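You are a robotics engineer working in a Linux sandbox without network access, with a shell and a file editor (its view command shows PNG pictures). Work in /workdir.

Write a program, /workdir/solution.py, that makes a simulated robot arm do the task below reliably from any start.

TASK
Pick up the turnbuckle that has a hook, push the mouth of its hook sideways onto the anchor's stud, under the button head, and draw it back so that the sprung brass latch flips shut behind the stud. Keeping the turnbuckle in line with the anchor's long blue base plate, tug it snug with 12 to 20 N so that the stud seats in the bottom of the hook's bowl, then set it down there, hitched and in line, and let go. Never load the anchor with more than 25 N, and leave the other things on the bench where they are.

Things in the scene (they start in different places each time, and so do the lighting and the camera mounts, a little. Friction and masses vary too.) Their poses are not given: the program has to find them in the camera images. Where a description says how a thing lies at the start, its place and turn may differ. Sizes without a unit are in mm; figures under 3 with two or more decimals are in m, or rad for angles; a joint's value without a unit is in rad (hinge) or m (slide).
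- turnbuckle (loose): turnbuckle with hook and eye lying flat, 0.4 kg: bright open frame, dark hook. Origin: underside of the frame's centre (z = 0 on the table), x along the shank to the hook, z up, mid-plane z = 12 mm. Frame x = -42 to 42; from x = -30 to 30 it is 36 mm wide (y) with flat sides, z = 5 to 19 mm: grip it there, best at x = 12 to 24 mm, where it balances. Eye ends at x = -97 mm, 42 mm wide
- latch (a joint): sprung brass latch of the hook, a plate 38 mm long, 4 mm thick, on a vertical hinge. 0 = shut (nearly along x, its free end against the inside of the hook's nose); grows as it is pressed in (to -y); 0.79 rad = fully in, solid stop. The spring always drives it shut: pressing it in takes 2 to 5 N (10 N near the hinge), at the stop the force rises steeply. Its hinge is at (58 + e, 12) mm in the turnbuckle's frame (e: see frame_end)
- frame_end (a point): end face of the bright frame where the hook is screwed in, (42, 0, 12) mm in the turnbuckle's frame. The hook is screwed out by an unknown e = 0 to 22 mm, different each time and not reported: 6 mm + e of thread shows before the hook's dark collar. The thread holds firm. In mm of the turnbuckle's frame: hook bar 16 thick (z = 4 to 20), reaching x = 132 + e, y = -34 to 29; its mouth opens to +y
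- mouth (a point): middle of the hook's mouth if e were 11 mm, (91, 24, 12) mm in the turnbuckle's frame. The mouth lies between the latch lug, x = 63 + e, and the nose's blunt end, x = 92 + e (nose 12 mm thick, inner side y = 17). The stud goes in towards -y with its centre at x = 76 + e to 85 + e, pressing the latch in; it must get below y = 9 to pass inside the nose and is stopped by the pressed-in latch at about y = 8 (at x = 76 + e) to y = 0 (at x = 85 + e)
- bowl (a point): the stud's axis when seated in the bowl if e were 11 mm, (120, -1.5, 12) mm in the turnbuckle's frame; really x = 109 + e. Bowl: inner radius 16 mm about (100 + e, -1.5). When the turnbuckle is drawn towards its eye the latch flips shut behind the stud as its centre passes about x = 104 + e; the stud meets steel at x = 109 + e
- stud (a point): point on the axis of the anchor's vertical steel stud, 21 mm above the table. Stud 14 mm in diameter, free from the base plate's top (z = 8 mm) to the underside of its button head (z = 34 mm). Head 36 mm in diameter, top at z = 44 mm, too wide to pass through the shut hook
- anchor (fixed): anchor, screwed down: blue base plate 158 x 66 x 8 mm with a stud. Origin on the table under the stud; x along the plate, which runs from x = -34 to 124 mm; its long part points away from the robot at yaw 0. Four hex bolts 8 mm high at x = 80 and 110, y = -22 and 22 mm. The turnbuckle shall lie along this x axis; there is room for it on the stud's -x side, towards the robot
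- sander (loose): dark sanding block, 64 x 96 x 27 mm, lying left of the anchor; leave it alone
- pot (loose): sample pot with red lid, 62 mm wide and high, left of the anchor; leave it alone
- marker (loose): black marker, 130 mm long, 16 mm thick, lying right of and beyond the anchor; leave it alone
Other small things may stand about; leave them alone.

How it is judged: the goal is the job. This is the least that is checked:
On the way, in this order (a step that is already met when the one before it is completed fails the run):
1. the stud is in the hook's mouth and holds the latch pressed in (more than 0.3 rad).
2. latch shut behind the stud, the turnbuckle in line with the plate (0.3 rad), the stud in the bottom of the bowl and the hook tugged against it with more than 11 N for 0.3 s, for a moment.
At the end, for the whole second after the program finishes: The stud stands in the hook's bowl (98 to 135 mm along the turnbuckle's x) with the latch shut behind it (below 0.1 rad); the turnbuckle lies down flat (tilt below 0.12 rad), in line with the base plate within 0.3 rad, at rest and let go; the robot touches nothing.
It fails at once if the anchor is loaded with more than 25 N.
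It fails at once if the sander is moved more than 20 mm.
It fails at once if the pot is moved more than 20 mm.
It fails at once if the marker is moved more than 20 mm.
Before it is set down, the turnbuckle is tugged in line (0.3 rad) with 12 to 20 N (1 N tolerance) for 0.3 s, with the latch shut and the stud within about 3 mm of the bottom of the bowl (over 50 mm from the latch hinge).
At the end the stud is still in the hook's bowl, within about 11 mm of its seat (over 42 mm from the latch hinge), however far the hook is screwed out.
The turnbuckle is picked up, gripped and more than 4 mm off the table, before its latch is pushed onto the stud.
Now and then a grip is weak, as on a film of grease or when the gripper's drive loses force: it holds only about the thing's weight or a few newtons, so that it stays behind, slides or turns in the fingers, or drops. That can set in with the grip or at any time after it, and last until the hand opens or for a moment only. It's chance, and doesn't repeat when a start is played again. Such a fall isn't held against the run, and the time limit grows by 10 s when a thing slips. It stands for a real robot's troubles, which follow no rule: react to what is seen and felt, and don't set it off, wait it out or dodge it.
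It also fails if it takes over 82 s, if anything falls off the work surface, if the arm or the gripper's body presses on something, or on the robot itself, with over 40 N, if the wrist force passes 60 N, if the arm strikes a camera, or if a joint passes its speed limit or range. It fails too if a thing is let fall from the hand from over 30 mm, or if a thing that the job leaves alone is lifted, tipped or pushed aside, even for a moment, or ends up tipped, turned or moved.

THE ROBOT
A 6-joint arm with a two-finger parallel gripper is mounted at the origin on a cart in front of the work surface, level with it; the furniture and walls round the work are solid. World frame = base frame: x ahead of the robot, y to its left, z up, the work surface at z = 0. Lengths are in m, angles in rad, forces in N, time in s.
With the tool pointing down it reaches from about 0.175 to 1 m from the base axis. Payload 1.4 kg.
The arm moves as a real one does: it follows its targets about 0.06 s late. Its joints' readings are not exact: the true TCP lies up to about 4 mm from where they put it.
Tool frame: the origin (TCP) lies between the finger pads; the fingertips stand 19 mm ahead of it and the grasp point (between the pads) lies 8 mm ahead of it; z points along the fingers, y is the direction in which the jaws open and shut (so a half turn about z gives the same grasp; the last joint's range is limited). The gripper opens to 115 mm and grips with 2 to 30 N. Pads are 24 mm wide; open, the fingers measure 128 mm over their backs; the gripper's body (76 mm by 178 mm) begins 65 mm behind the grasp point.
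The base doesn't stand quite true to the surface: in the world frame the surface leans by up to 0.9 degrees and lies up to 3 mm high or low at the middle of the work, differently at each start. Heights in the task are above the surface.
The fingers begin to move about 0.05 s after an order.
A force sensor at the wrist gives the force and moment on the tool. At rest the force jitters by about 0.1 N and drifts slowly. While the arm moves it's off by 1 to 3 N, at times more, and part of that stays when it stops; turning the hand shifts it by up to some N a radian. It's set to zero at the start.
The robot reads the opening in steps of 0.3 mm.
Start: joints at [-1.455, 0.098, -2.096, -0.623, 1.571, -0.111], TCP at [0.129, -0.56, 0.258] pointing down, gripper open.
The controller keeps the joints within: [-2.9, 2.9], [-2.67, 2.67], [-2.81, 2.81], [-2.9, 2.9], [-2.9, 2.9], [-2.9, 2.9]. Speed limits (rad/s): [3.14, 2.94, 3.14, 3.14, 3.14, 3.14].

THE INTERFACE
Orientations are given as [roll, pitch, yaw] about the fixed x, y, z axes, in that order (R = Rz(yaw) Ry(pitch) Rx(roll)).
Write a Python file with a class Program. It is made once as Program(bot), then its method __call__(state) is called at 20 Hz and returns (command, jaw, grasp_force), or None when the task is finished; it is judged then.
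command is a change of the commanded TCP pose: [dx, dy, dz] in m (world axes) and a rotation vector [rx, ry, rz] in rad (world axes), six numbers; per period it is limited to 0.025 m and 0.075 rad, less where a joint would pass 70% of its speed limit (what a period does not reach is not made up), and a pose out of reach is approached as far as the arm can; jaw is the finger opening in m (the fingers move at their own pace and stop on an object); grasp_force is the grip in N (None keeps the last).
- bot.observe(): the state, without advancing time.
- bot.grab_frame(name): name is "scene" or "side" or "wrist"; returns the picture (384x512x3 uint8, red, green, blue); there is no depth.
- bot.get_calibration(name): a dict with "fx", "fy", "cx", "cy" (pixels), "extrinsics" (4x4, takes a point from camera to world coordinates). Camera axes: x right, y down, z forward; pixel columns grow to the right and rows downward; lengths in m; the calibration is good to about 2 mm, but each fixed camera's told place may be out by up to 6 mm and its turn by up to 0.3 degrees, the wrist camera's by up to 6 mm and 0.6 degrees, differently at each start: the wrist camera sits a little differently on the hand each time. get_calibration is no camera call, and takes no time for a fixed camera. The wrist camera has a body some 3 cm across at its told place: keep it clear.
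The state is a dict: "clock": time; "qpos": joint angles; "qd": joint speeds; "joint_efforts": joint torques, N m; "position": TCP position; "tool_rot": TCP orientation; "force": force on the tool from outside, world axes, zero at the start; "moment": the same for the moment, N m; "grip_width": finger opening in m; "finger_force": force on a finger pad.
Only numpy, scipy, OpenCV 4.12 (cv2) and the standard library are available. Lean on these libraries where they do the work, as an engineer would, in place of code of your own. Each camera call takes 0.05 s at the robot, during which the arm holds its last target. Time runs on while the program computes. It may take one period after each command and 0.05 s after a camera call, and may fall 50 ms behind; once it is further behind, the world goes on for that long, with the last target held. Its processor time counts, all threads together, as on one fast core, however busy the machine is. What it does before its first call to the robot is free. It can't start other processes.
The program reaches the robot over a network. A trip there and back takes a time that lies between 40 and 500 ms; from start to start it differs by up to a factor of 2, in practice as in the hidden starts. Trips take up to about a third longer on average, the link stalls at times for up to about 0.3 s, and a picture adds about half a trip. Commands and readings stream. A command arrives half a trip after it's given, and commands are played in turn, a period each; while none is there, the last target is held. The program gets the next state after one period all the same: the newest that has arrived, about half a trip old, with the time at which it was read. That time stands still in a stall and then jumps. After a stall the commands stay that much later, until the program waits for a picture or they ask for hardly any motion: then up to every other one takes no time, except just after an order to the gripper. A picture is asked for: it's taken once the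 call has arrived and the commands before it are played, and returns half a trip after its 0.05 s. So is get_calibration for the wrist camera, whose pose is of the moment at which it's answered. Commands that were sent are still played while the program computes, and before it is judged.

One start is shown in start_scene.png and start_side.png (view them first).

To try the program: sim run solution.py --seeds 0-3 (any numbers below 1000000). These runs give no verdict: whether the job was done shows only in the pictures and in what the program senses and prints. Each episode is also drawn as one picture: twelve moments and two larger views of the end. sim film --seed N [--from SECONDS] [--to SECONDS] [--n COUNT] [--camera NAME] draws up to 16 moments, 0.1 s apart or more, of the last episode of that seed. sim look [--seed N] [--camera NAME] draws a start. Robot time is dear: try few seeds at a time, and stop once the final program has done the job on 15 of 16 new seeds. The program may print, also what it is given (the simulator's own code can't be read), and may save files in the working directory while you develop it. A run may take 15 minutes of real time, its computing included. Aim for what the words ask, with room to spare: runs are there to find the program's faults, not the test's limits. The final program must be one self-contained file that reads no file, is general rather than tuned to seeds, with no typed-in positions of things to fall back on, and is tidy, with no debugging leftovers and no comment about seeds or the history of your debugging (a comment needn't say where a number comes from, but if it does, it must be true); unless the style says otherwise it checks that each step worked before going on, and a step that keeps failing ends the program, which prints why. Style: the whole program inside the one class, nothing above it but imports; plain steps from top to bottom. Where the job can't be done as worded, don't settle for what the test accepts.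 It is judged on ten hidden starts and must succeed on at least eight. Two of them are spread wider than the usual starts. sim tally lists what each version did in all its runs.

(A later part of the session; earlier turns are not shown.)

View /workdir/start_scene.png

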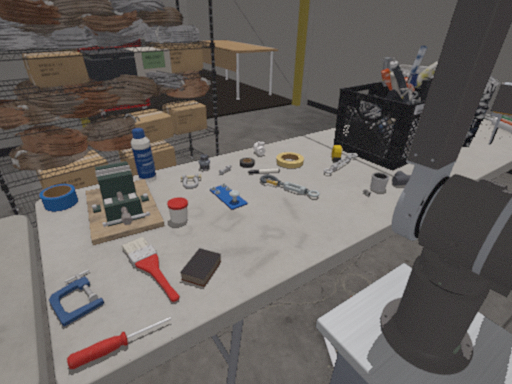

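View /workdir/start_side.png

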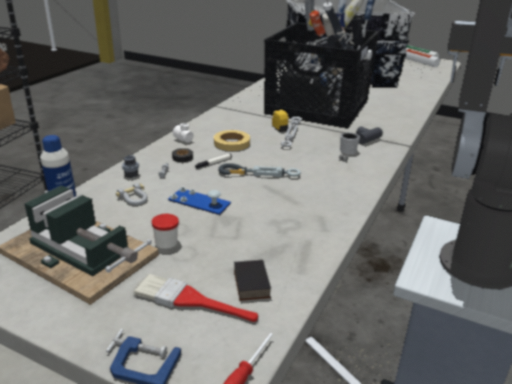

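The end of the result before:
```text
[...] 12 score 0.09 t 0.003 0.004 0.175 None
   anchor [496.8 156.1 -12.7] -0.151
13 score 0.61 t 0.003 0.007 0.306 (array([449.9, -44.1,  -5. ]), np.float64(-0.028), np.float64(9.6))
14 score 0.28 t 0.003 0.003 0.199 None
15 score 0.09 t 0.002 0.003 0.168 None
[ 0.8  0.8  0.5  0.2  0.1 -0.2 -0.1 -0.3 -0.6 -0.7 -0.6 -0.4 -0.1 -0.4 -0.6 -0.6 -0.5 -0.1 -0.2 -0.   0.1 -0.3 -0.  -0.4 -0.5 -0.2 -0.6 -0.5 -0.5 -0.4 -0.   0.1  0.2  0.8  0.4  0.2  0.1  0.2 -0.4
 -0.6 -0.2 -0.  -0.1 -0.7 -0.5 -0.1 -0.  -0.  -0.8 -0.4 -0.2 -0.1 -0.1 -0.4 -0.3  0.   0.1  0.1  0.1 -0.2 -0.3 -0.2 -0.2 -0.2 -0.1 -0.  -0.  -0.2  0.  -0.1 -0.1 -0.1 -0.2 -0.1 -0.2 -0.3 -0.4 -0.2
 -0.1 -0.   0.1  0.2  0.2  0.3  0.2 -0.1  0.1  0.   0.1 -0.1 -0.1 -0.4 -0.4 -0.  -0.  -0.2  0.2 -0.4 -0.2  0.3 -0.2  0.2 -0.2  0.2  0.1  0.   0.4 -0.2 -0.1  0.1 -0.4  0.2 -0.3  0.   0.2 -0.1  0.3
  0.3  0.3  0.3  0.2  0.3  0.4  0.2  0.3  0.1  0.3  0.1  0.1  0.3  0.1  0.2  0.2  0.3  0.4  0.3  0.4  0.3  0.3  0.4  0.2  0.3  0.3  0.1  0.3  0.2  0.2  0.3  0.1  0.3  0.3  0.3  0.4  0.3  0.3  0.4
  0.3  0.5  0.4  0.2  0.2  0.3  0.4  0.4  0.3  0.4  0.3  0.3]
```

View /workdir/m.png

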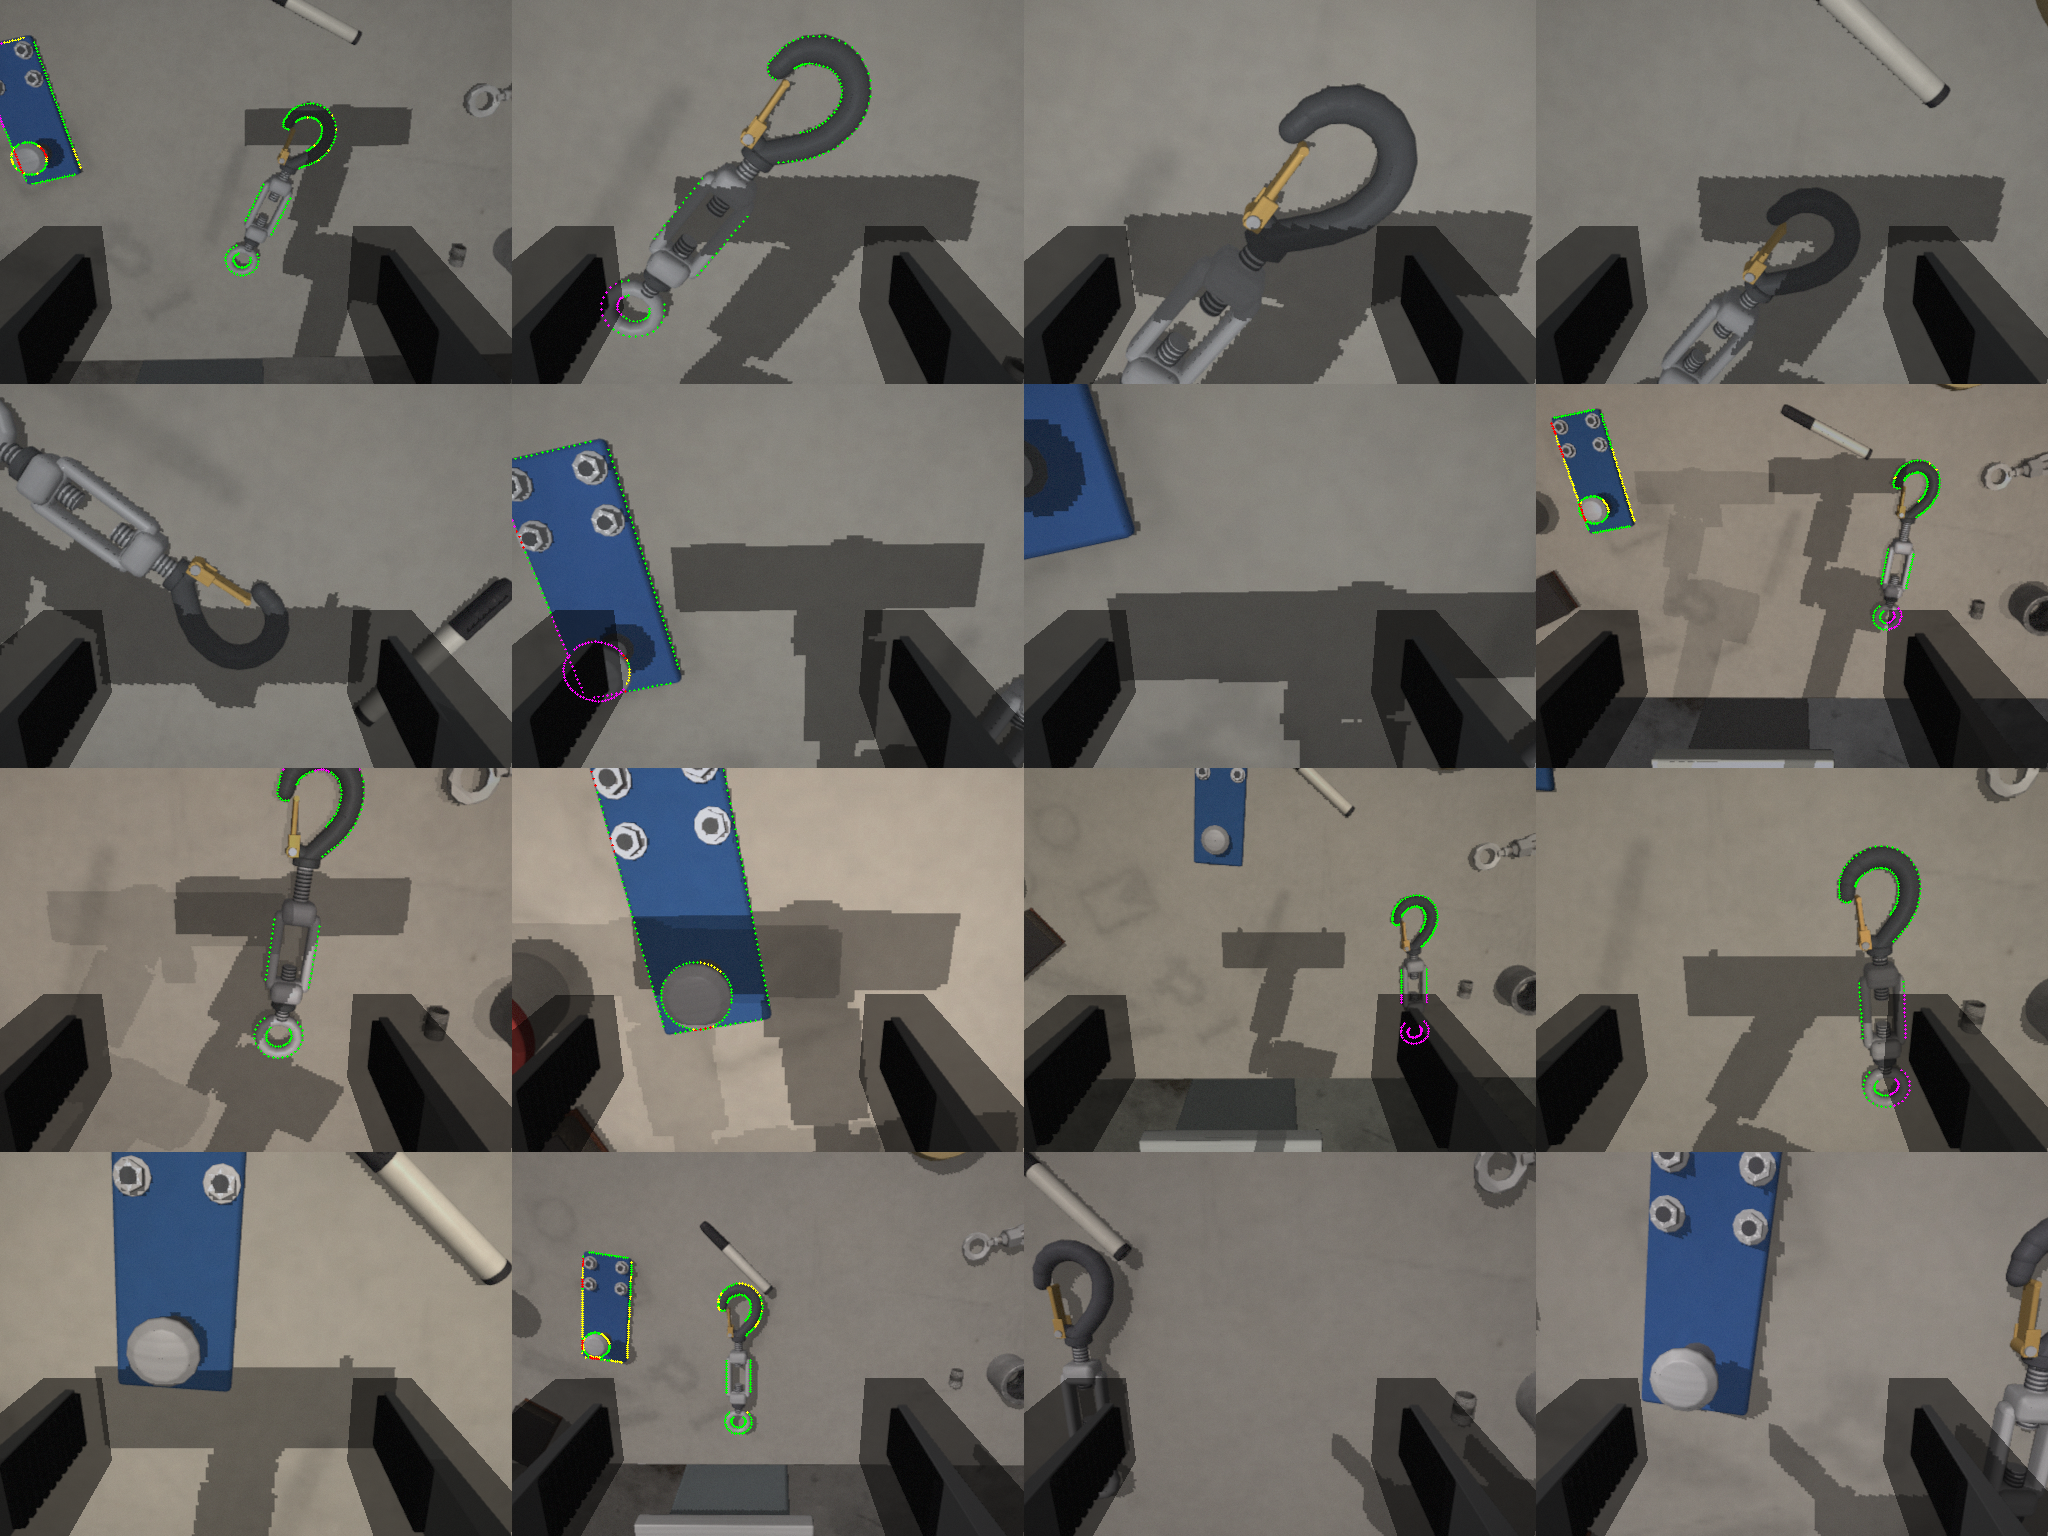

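```bash
cd /workdir; python3 - <<'E'
s=open('solution.py').read()
s=s.replace('''        smooth = cv2.GaussianBlur(picture.astype(np.float32), (0, 0), 0.8) + 1
        tint = np.log(smooth[..., 2] / smooth[..., 0])
''','''        colour = picture.astype(np.float32) + 1
        tint = cv2.GaussianBlur(np.log(colour[..., 2] / colour[..., 0]), (0, 0), 0.8)
''')
s=s.replace("np.clip((tint - 0.25) / 0.6, 0, 1)","np.clip((tint - 0.25) / 0.5, 0, 1)")
s=s.replace("span = 0.85 * self.eye[2]","span = 0.65 * self.eye[2]")
s=s.replace("reach, size = int(max(span, 0.17) / step), int(0.148 / step)","size = int(0.148 / step)\n            reach = size + int(span / step)")
s=s.replace("(np.array(corner) + size - reach) * step, 0\n","(np.array(corner) + size - reach) * step, 0.02\n")
job='''    def job(self):
        for _ in range(self.TRIES):
            try:
                yield from self.locate()
                yield from self.pick_up()
                if not self.inside_hook():
                    yield from self.bring_to_stud()
                    yield from self.press_latch()
                yield from self.draw_back()
                yield from self.tug()
                yield from self.set_down()
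                yield from self.check_result()
                self.say("done: hitched, tugged and set down")
                return
            except RuntimeError as error:
                why = error
                self.say(f"step failed: {why}")
            yield from self.let_go()
        self.say(f"giving up after {self.TRIES} tries: {why}")

    def locate(self):
        """Finds the anchor and the turnbuckle, and ends close above the turnbuckle."""
        if self.hook is not None:
            yield from self.inspect()
        if self.hook is not None:
            return
        for lookout in self.LOOKOUTS:
            yield from self.move(self.pose(lookout, roll=np.pi), 0.5)
            yield from self.settle()
            self.look()
            if self.anchor is None:
                self.anchor = self.find_anchor()
            if self.hook is None:
                self.hook = self.find_hook()
            if self.anchor is not None and self.hook is not None:
                break
        if self.anchor is None:
            self.hook = None
            raise RuntimeError("the anchor is not to be seen")
        if self.hook is not None:
            yield from self.inspect()
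        if self.hook is None:
            raise RuntimeError("the turnbuckle is not to be seen")

    def inspect(self):
        """Looks at the whole turnbuckle from above where it is thought to lie."""
        x, y, _ = self.apply(self.hook, (0.05, 0, 0))
        yield from self.move(self.pose((x, y, 0.17), self.yaw(self.hook), roll=np.pi), 0.35)
        yield from self.settle()
        self.look()
        self.hook = self.find_hook()
        if self.hook is not None and np.linalg.norm(self.stud() - self.BOWL) < 0.1:
            self.measure_anchor()
        self.say(f"hook {None if self.hook is None else (self.hook[:3,3], self.yaw(self.hook), self.screw, self.score)} anchor {self.anchor[:3,3]} {self.yaw(self.anchor)}")

    def pick_up(self):
        """Feels for the bench beside the frame, then grips the frame where it balances."""
        balance = min(0.012 + self.screw * 12 / 22, 0.021)
        above = self.apply(self.hook, (balance - self.screw, 0, self.FINGERTIP + 0.013))
        self.jaw = self.NARROW
        yield from self.move(self.pose(above, self.yaw(self.hook), roll=np.pi), 0.2)
        if not (yield from self.feel_down(0.028, 3.0)):
            raise RuntimeError("the fingertips did not find the bench")
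        self.grip_height = self.state["position"][2] + 0.003
        yield from self.move(self.raised(self.grip_height), 0.03)

        self.jaw = 0.0
        for _ in range(40):
            width = self.state["grip_width"]
            yield from self.wait(0.1)
            if width < self.NARROW - 0.01 and abs(self.state["grip_width"] - width) < 0.0002:
                break
        self.width = self.state["grip_width"]
        if abs(self.width - self.FRAME_WIDTH) > 0.003:
            raise RuntimeError(f"the fingers closed to {1000 * self.width:.0f} mm, not on the frame")
        self.look()
        hook, _, share = self.fit_hook(self.hook, self.screw, 0.012)
        if share < 0.6:
            raise RuntimeError("the hook is not seen in front of the fingers")
        self.hook, self.in_hand = hook, np.linalg.inv(self.hand()) @ hook
        self.say(f"gripped {self.width} {share} {self.in_hand[:3,3]} z {self.grip_height} {hook[2,3]}")

    def bring_to_stud(self):
        """Carries the turnbuckle to the anchor and holds its mouth before the stud."""
        if self.under_head():
            yield from self.back_off()
        yield from self.move(self.raised(self.grip_height + self.CARRY_HEIGHT), 0.12, self.check_fingers)
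        yield from self.check_grip()
        yield from self.move(self.hand_for(self.CLEAR, 0.05), 0.25, self.check_fingers)
        yield from self.check_grip()
        self.measure_anchor()
        yield from self.move(self.hand_for(self.CLEAR, 0.004), 0.1, self.check_fingers)
        yield from self.check_grip()
        self.measure_anchor()
        self.free_force = yield from self.steady_force()
        yield from self.move(self.hand_for(self.FRONT), 0.06, self.check_load)
        yield from self.check_grip()
        self.measure_anchor()

    def back_off(self):
        """Takes the hook out from under the stud's head, after it was left there."""
        self.free_force = yield from self.steady_force()
        stud = self.stud()
        away = np.array([0.0, 1.0]) if stud[1] > 0 and stud[0] < 0.125 else stud - self.BOWL
        step = -self.hook[:3, :2] @ away / np.linalg.norm(away) * 0.055
        yield from self.move(self.raised(self.grip_height + 0.005), 0.03, self.check_load)
        yield from self.move(self.pose(step) @ self.target, 0.05, self.check_load)

    def press_latch(self):
        """Pushes the mouth sideways onto the stud, which presses the latch in."""
        yield from self.move(self.hand_for(self.MOUTH), 0.035, self.check_load)
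        yield from self.move(self.hand_for(self.PRESSED), 0.025, self.check_load)
        yield from self.check_grip()
        self.measure_anchor()
        if np.linalg.norm(self.stud() - self.PRESSED) > 0.005:
            raise RuntimeError("the stud did not enter the mouth")

    def draw_back(self):
        """Draws the hook back until the latch has flipped shut behind the stud."""
        if self.free_force is None:
            self.free_force = yield from self.steady_force()
            yield from self.move(self.raised(self.grip_height + 0.005), 0.03, self.check_load)
        yield from self.move(self.hand_for(self.BOWL), 0.03, self.check_load)
        yield from self.check_grip()
        self.measure_anchor()
        yield from self.move(self.hand_for(self.SEAT - (0.0025, 0)), 0.015, self.check_load)
        yield from self.check_grip()
        self.say(f"latch {self.latch_angle()}")

    def tug(self):
        self.free_force = yield from self.steady_force()
        axes = self.anchor[:3, :3]
        for _ in range(200):
            pull, side, _ = (self.state["force"] - self.free_force) @ axes
            if pull > 13:
                break
            yield self.command(self.pose(axes @ (-0.0001, 0, 0)) @ self.target)
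        for _ in range(20):
            pull, side, _ = (self.state["force"] - self.free_force) @ axes
            yield self.command(self.pose(axes @ (0.0001 * (pull > 18), 0, 0)) @ self.target)
        self.look()
        hook, _, share = self.fit_hook(self.hand() @ self.in_hand, self.screw, 0.006)
        self.hook = hook
        self.measure_anchor()
        self.say(f"latch {self.latch_angle()}")
        for _ in range(60):
            pull, side, _ = (self.state["force"] - self.free_force) @ axes
            if pull < 3:
                break
            yield self.command(self.pose(axes @ (0.0002, 0, 0)) @ self.target)

    def set_down(self):
        """Lowers the turnbuckle with its hook a little up, as it will lie: hook on the plate."""
        yield from self.move(self.hand_for(self.SEAT - (0.002, 0), pitch=-0.025), 0.02)
        yield from self.let_go()

    def check_result(self):
        yield from self.inspect()
        if self.hook is None:
            raise RuntimeError("the turnbuckle is not seen on the anchor")
        askew = self.yaw(np.linalg.inv(self.anchor) @ self.hook)
        self.say(f"final {self.stud()} {askew} {self.latch_angle()}")
        if np.linalg.norm(self.stud() - self.SEAT) > 0.008 or abs(askew) > 0.15 or self.latch_angle() > 0.15:
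            raise RuntimeError("the turnbuckle does not lie hitched and in line")

    def let_go(self):
        """Puts down whatever is between the fingers, opens them and lifts them clear."""
        if self.in_hand is not None:
            self.hook = self.hand() @ self.in_hand
            if self.state["grip_width"] > 0.02:
                if self.target[2, 3] > self.grip_height + 0.025:
                    yield from self.move(self.raised(self.grip_height + 0.02), 0.05)
                yield from self.feel_down(self.target[2, 3] - self.grip_height + 0.008, 4.0)
            else:
                yield from self.move(self.raised(self.target[2, 3] + 0.015), 0.05)
        self.in_hand = self.free_force = None
        if self.jaw < self.WIDE:
            self.jaw = self.NARROW
            for _ in range(30):
                if self.state["grip_width"] > self.NARROW - 0.005:
                    break
                yield from self.wait(self.PERIOD)
            yield from self.move(self.raised(self.target[2, 3] + 0.05), 0.15)
        self.jaw = self.WIDE

    # ---------------------------------------------------------------- checks

    def check_fingers(self):
        if abs(self.state["grip_width"] - self.width) > 0.002:
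            raise RuntimeError("the turnbuckle has slipped: the fingers moved")

    def check_load(self):
        self.check_fingers()
        if np.linalg.norm(self.state["force"] - self.free_force) > self.PUSH_LIMIT:
            self.target_to_hand()
            raise RuntimeError("the hook has run into something")

    def check_grip(self):
        """Makes sure in a new picture that the hook still sits in the hand as it did."""
        yield from self.settle()
        self.look()
        expected = self.hand() @ self.in_hand
        hook, _, share = self.fit_hook(expected, self.screw, 0.006)
        bowl = (*self.BOWL, self.HOOK_MID)
        shift = self.apply(hook, bowl) - self.apply(expected, bowl)
        self.say(f"grip share {share:.2f} shift {shift * 1000} stud {self.stud()*1000}")
        if share < 0.6 or np.linalg.norm(shift) > 0.0035:
            raise RuntimeError("the turnbuckle has slipped in the fingers")
        self.hook = hook

    def measure_anchor(self):
        anchor, share = self.fit_anchor(self.anchor, 0.012)
        if share < 0.6:
            raise RuntimeError("the anchor is not seen where it was")
        self.anchor = anchor
        self.say(f"anchor share {share:.2f} {anchor[:3,3]*1000} {self.yaw(anchor):.3f} stud {self.apply(np.linalg.inv(self.hook), self.apply(self.anchor, (0, 0, self.STUD_MID)))*1000}")

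    def stud(self):
        """The stud's axis in the hook frame."""
        return self.apply(np.linalg.inv(self.hook), self.apply(self.anchor, (0, 0, self.STUD_MID)))[:2]

    def inside_hook(self):
        return np.linalg.norm(self.stud() - self.BOWL) < 0.014

    def under_head(self):
        """Whether the hook would strike the stud's head if it were lifted."""
        return np.linalg.norm(self.hook_discs[:, :2] - self.stud(), axis=1).min() < 0.034

    def latch_angle(self):
        """How far the brass that shows beyond the lug is turned in from the shut latch."""
        step, reach = 0.0005, 80
        brass = self.from_above(self.brass, self.hook @ self.pose((*self.HINGE, self.HOOK_MID)), step, reach)
        y, x = (np.array(np.nonzero(brass > 0.5)) - reach) * step
        blade = (np.hypot(x, y) > 0.014) & (x > 0)
        return 0.08 - np.median(np.arctan2(y, x)[blade]) if blade.sum() > 40 else np.inf

    def say(self, text):
        print(f"{self.state['clock']:5.1f} s  {text}")

    # ---------------------------------------------------------------- moving

    def command(self, target):
        turn = Rotation.from_matrix(target[:3, :3] @ self.target[:3, :3].T).as_rotvec()
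        step = np.r_[target[:3, 3] - self.target[:3, 3], turn]
        self.target = target
        return step, self.jaw, self.GRIP

    def move(self, goal, speed, check=None):
        """A straight minimum-jerk move with the given top speed; check is called every period."""
        start = self.target
        way = goal[:3, 3] - start[:3, 3]
        turn = Rotation.from_matrix(goal[:3, :3] @ start[:3, :3].T).as_rotvec()
        length = np.linalg.norm(way)
        duration = max(1.875 * length / speed, 1.875 * np.linalg.norm(turn), 3.2 * np.sqrt(length), 0.3)
        for time in np.linspace(0, 1, int(duration / self.PERIOD) + 2)[1:]:
            if check:
                check()
            part = time ** 3 * (10 - 15 * time + 6 * time ** 2)
            target = self.pose(start[:3, 3] + part * way)
            target[:3, :3] = Rotation.from_rotvec(part * turn).as_matrix() @ start[:3, :3]
            yield self.command(target)

    def wait(self, seconds):
        until = self.state["clock"] + seconds - 0.01
        while self.state["clock"] < until:
            yield self.command(self.target)

    def settle(self):
        yield from self.wait(0.2)
        for _ in range(12):
            if np.abs(self.state["qd"]).max() < 0.015:
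                break
            yield from self.wait(self.PERIOD)

    def steady_force(self):
        forces = []
        for _ in range(3):
            yield from self.wait(self.PERIOD)
            forces.append(self.state["force"])
        return np.mean(forces, axis=0)

    def feel_down(self, depth, force):
        """Lowers the hand until it is pushed back up with the given force; tells whether it was."""
        yield from self.settle()
        before = yield from self.steady_force()
        lowest = self.target[2, 3] - depth
        while self.state["force"][2] - before[2] < force:
            if self.target[2, 3] < lowest:
                return False
            yield self.command(self.raised(self.target[2, 3] - 0.0005 * self.fresh))
        yield self.command(self.raised(self.state["position"][2]))
        return True

    def target_to_hand(self):
        pass

    def raised(self, height):
        """The commanded pose at another height."""
        return self.pose((0, 0, height - self.target[2, 3])) @ self.target

    def hand_for(self, stud, extra_height=0.0, pitch=0.0):
        """The hand pose that puts the hook in line with the plate, the stud at the given place in it."""
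        hand = self.hand()
        in_hand = np.linalg.inv(hand) @ self.hook
        upright = self.pose(roll=np.pi)
        goal = self.pose(yaw=self.yaw(self.anchor) - self.yaw(upright @ in_hand), pitch=pitch) @ upright
        place = self.apply(self.anchor, (0, 0, self.STUD_MID + extra_height))
        goal[:3, 3] = place - self.apply(goal @ in_hand, (*stud, self.HOOK_MID))
        return goal
'''
s=s.replace("    def job(self):\n        yield\n","\n"+job)
s=s.replace("self.anchor = self.hook = self.in_hand = None","self.anchor = self.hook = self.in_hand = self.free_force = None")
s=s.replace("def fit_hook(self, guess, screw, reach, lying):","def fit_hook(self, guess, screw, reach, lying=False):")
# keep the last measured in-hand pose
s=s.replace('''        hand = self.hand()
        in_hand = np.linalg.inv(hand) @ self.hook
''','''        in_hand = self.in_hand
''')
s=s.replace('''            raise RuntimeError("the turnbuckle has slipped in the fingers")
        self.hook = hook
''','''            raise RuntimeError("the turnbuckle has slipped in the fingers")
        self.hook, self.in_hand = hook, np.linalg.inv(self.hand()) @ hook
''')
open('solution.py','w').write(s)
E
cat > tail.py <<'E'

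import pickle, os, sys
np.set_printoptions(precision=4, suppress=True, linewidth=200)
Base = Program
class Program(Base):
    def __init__(s, bot):
        s.log=[]; s.frames=[]; s.raw=bot
        class B:
            observe=staticmethod(bot.observe); get_calibration=staticmethod(bot.get_calibration)
            def grab_frame(_, n):
                s.pic=bot.grab_frame(n); return s.pic
        super().__init__(B())
    def look(s):
        super().look()
        s.frames.append(dict(im=s.pic,st=s.state,mount=s.mount,lens=s.lens,hook=s.hook,anchor=s.anchor,in_hand=s.in_hand,screw=s.screw,fits=[]))
    def fit(s,*a):
        r=super().fit(*a); s.frames[-1]['fits'].append((a[1] is s.anchor_outline,r,a[0],s.project(s.dbg[0]),)+s.dbg[2:]); return r
    def __call__(s, st):
        r=None
        try:
            r=super().__call__(st)
            g=s.steps; names=[]
            while g is not None and getattr(g,'gi_code',None): names.append(g.gi_code.co_name); g=g.gi_yieldfrom
            s.log.append((st,s.target.copy(),'/'.join(names[1:])))
        finally:
            if r is None or (st['clock']>80 and len(s.log)%100==0): s.dump()
        return r
    def dump(s):
        if not hasattr(s,'fn'): s.fn='data/r%03d.pkl'%len([f for f in os.listdir('data') if f[0]=='r']); print(s.fn)
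        pickle.dump((s.frames,s.log),open(s.fn,'wb'))
E
cat > show.py <<'E'
import pickle,sys,cv2,numpy as np
F,L=pickle.load(open('data/r%03d.pkl'%int(sys.argv[1]),'rb'));ims=[]
for f in F:
    im=f['im'][...,::-1].copy()
    for isa,r,g,px,err,found,vis in f['fits']:
        for p,fo,v,e in zip(px,found,vis,err):
            if abs(p).max()<2000: cv2.circle(im,(int(p[0]*16),int(p[1]*16)),16,((0,255,0) if abs(e)<.001 else (0,255,255)) if fo else (0,0,255) if v else (255,0,255),-1,shift=4)
    cv2.putText(im,'%.1f '%f['st']['clock']+' '.join('%.2f'%x[1][2] for x in f['fits']),(5,20),0,.6,(255,255,255),2);ims.append(im)
if len(sys.argv)>2: ims=ims[int(sys.argv[2]):int(sys.argv[3])]
while len(ims)%4: ims.append(ims[0]*0)
cv2.imwrite('m.png',np.vstack([np.hstack(ims[i:i+4]) for i in range(0,len(ims),4)]))
E
cat > trace.py <<'E'
import pickle,sys,numpy as np
np.set_printoptions(precision=2,suppress=True,linewidth=200,floatmode='fixed')
F,L=pickle.load(open('data/r%03d.pkl'%int(sys.argv[1]),'rb'));a,b=float(sys.argv[2]),float(sys.argv[3]);k=int(sys.argv[4]) if len(sys.argv)>4 else 1
R=F[-1]['anchor'][:3,:3];o=F[-1]['anchor'][:3,3]
for st,T,n in L[::k]:
    if a<=st['clock']<=b: print('%.2f'%st['clock'],(T[:3,3]-o)@R*1e3,(st['position']-T[:3,3])@R*1e3,'F',st['force']@R,'My %.3f'%(st['moment']@R)[1],'w %.1f ff %.1f'%(st['grip_width']*1e3,st['finger_force']),n)
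E
python3 off.py | head -24; cat solution.py tail.py > dev.py; sim run dev.py --seeds 0; python3 show.py 0
```

View /workdir/m.png

```text
   anchor [575.4 141.1   0.6] 0.219
0 score 0.63 t 0.004 0.010 0.295 (array([ 510.5, -125.8,   -0.9]), np.float64(-0.435), np.float64(6.6))
1 score 0.65 t 0.002 0.003 0.224 (array([ 511. , -127.3,    1.5]), np.float64(-0.435), np.float64(7.5))
2 score 0.61 t 0.002 0.003 0.206 (array([ 510.4, -127.9,    2.7]), np.float64(-0.434), np.float64(9.0))
3 score 0.60 t 0.003 0.004 0.230 (array([ 509.7, -127.9,    1.4]), np.float64(-0.435), np.float64(9.0))
4 score 0.63 t 0.003 0.004 0.227 (array([ 515.9, -126.8,    2.7]), np.float64(-0.434), np.float64(6.6))
   anchor [576.5 137.6   4.6] 0.21
5 score 0.10 t 0.002 0.008 0.220 None
6 score 0.03 t 0.002 0.003 0.204 None
   anchor [594.  175.7  -5.9] 0.179
7 score 0.68 t 0.002 0.008 0.340 (array([ 525.4, -243.8,    0.1]), np.float64(-0.125), np.float64(21.2))
8 score 0.66 t 0.002 0.003 0.241 (array([ 525.4, -242.5,   -0.8]), np.float64(-0.128), np.float64(22.8))
   anchor [591.4 176.7  -3. ] 0.172
9 score 0.11 t 0.003 0.008 0.213 None
10 score 0.53 t 0.002 0.004 0.333 (array([ 456.4, -288.1,   -1.7]), np.float64(0.108), np.float64(5.0))
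11 score 0.61 t 0.003 0.003 0.249 (array([ 456. , -286.8,    0. ]), np.float64(0.111), np.float64(4.0))
12 score 0.11 t 0.002 0.004 0.210 None
   anchor [497.  155.6 -11.7] -0.151
13 score 0.62 t 0.003 0.008 0.335 (array([449.7, -44. ,  -5.2]), np.float64(-0.027), np.float64(9.5))
14 score 0.51 t 0.003 0.003 0.250 (array([448.4, -41.3,  -7.1]), np.float64(-0.024), np.float64(1.0))
   anchor [496.9 158.1  -8.3] -0.154
15 score 0.35 t 0.002 0.008 0.214 None
[ 0.9  0.9  0.5  0.3 -0.  -0.1  0.  -0.3 -0.4 -0.7 -0.6 -0.4 -0.1 -0.2 -0.5 -0.6 -0.4 -0.  -0.2  0.1  0.  -0.3  0.  -0.2 -0.3 -0.2 -0.5 -0.3 -0.2 -0.3  0.2  0.3  0.4  0.9  0.6  0.1  0.3  0.3 -0.3
 -0.5 -0.2  0.  -0.2 -0.6 -0.4 -0.2 -0.1 -0.  -0.6 -0.3 -0.2  0.   0.1 -0.1 -0.1  0.2  0.3  0.3  0.3 -0.1 -0.2 -0.2 -0.2 -0.1 -0.   0.1 -0.  -0.1  0.1  0.  -0.1  0.1 -0.1 -0.2 -0.1 -0.3 -0.3 -0.1
seed 0: ran (61.41 s, 1.64 s of it while the program computed)
  peaks (forces smoothed over 0.04 s; joint_speed as a share of its limit): {'wrist_N': 54.75, 'joint_speed': 0.3}
  printed:
      6.0 s  hook (array([ 0.5094, -0.1248,  0.0011]), np.float64(-0.43570629381914033), np.float64(0.006776415244853353), 0.6421210765838623) anchor [0.5762 0.1406 0.0012] 0.21181040131624873
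     10.4 s  gripped 0.035740999999999995 0.9818181818181818 [-0.0094  0.0031  0.023 ] z 0.025413847656904916 0.0029747518555195353
     11.7 s  grip share 0.96 shift [ 0.0385 -0.0203  0.2147] stud [-51.0324 272.0006]
     13.6 s  grip share 0.96 shift [-0.014  -0.0091 -0.0716] stud [-50.1581 271.903 ]
     13.6 s  anchor share 0.94 [577.0458 136.3514   3.2492] 0.213 stud [ 80.0775  61.6085 -36.3983]
     14.8 s  grip share 0.96 shift [-0.045   0.0075  0.0909] stud [80.0775 61.6085]
     14.8 s  anchor share 0.85 [576.5553 136.9393   2.8343] 0.209 stud [79.3595 66.9214  6.443 ]
     16.3 s  grip share 0.98 shift [ 0.0327 -0.029  -0.2932] stud [79.3595 66.9214]
     16.3 s  anchor share 0.94 [577.1156 135.7921   3.6024] 0.210 stud [80.2641 36.6812 12.5568]
     18.6 s  grip share 0.98 shift [-0.1096 -0.0995 -0.1198] stud [80.2641 36.6812]
     18.6 s  anchor share 1.00 [577.8126 135.3847   4.8405] 0.206 stud [86.0298  6.33   12.9729]
     20.0 s  grip share 0.88 shift [0.1331 0.1297 0.7547] stud [86.0298  6.33  ]
     20.0 s  step failed: the anchor is not seen where it was
     23.6 s  anchor share 1.00 [577.7714 136.6782   3.6938] 0.207 stud [103.68    -0.553   19.9352]
     23.6 s  hook (array([0.4761, 0.1164, 0.0048]), np.float64(0.20252974932020282), np.float64(0.003978405246083283), 0.5779485702514648) anchor [0.5778 0.1367 0.0037] 0.2069872975940307
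     29.0 s  gripped 0.035740999999999995 0.8 [-0.0091  0.0097  0.0188] z 0.027362401029942623 0.00916330094188252
     30.6 s  grip share 0.73 shift [ 1.2495  0.0565 -0.3246] stud [102.7171   2.5458]
     30.6 s  step failed: the anchor is not seen where it was
     34.2 s  anchor share 1.00 [577.8902 136.4658   3.2847] 0.206 stud [100.2949  -2.199   19.355 ]
     34.2 s  hook (array([0.4783, 0.1243, 0.0049]), np.float64(0.1437454419466539), np.float64(0.0036417358244986656), 0.5633987188339233) anchor [0.5779 0.1365 0.0033] 0.2062579462950084
     38.6 s  gripped 0.035740999999999995 0.825 [-0.0099  0.0081  0.0187] z 0.027471153210142808 0.009500227966026646
     39.8 s  grip share 0.90 shift [-0.5629 -0.2052  1.0761] stud [99.5772  0.8378]
     39.8 s  step failed: the anchor is not seen where it was
     43.2 s  anchor share 1.00 [577.6443 136.6212   3.3654] 0.206 stud [99.6333 -2.1605 19.1614]
     43.2 s  hook (array([0.4789, 0.123 , 0.0052]), np.float64(0.15916189708808276), np.float64(0.003386783269477141), 0.5541037917137146) anchor [0.5776 0.1366 0.0034] 0.20642130329942698
     47.8 s  gripped 0.035740999999999995 0.775 [-0.01    0.008   0.0187] z 0.027423820801811896 0.009373375923709237
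     49.0 s  grip share 0.88 shift [-0.4387 -0.2693  1.33  ] stud [98.9883  1.0165]
     49.0 s  step failed: the anchor is not seen where it was
     52.5 s  anchor share 1.00 [577.5331 136.5922   3.2258] 0.206 stud [99.794  -2.263  19.2911]
     52.5 s  hook (array([0.4787, 0.1229, 0.0049]), np.float64(0.15994561520398337), np.float64(0.003485605740145061), 0.5560433864593506) anchor [0.5775 0.1366 0.0032] 0.2064994560630388
     56.9 s  gripped 0.035740999999999995 0.75 [-0.0097  0.0085  0.0189] z 0.027470326133909588 0.009365987283016642
     58.0 s  grip share 0.88 shift [-0.5502 -0.2442  1.1736] stud [98.8599  0.9586]
     58.0 s  step failed: the anchor is not seen where it was
     60.0 s  giving up after 5 tries: the anchor is not seen where it was
    data/r000.pkl
seed 0 drawn, picture: /workdir/pics/film_6_0.png
1 run
```

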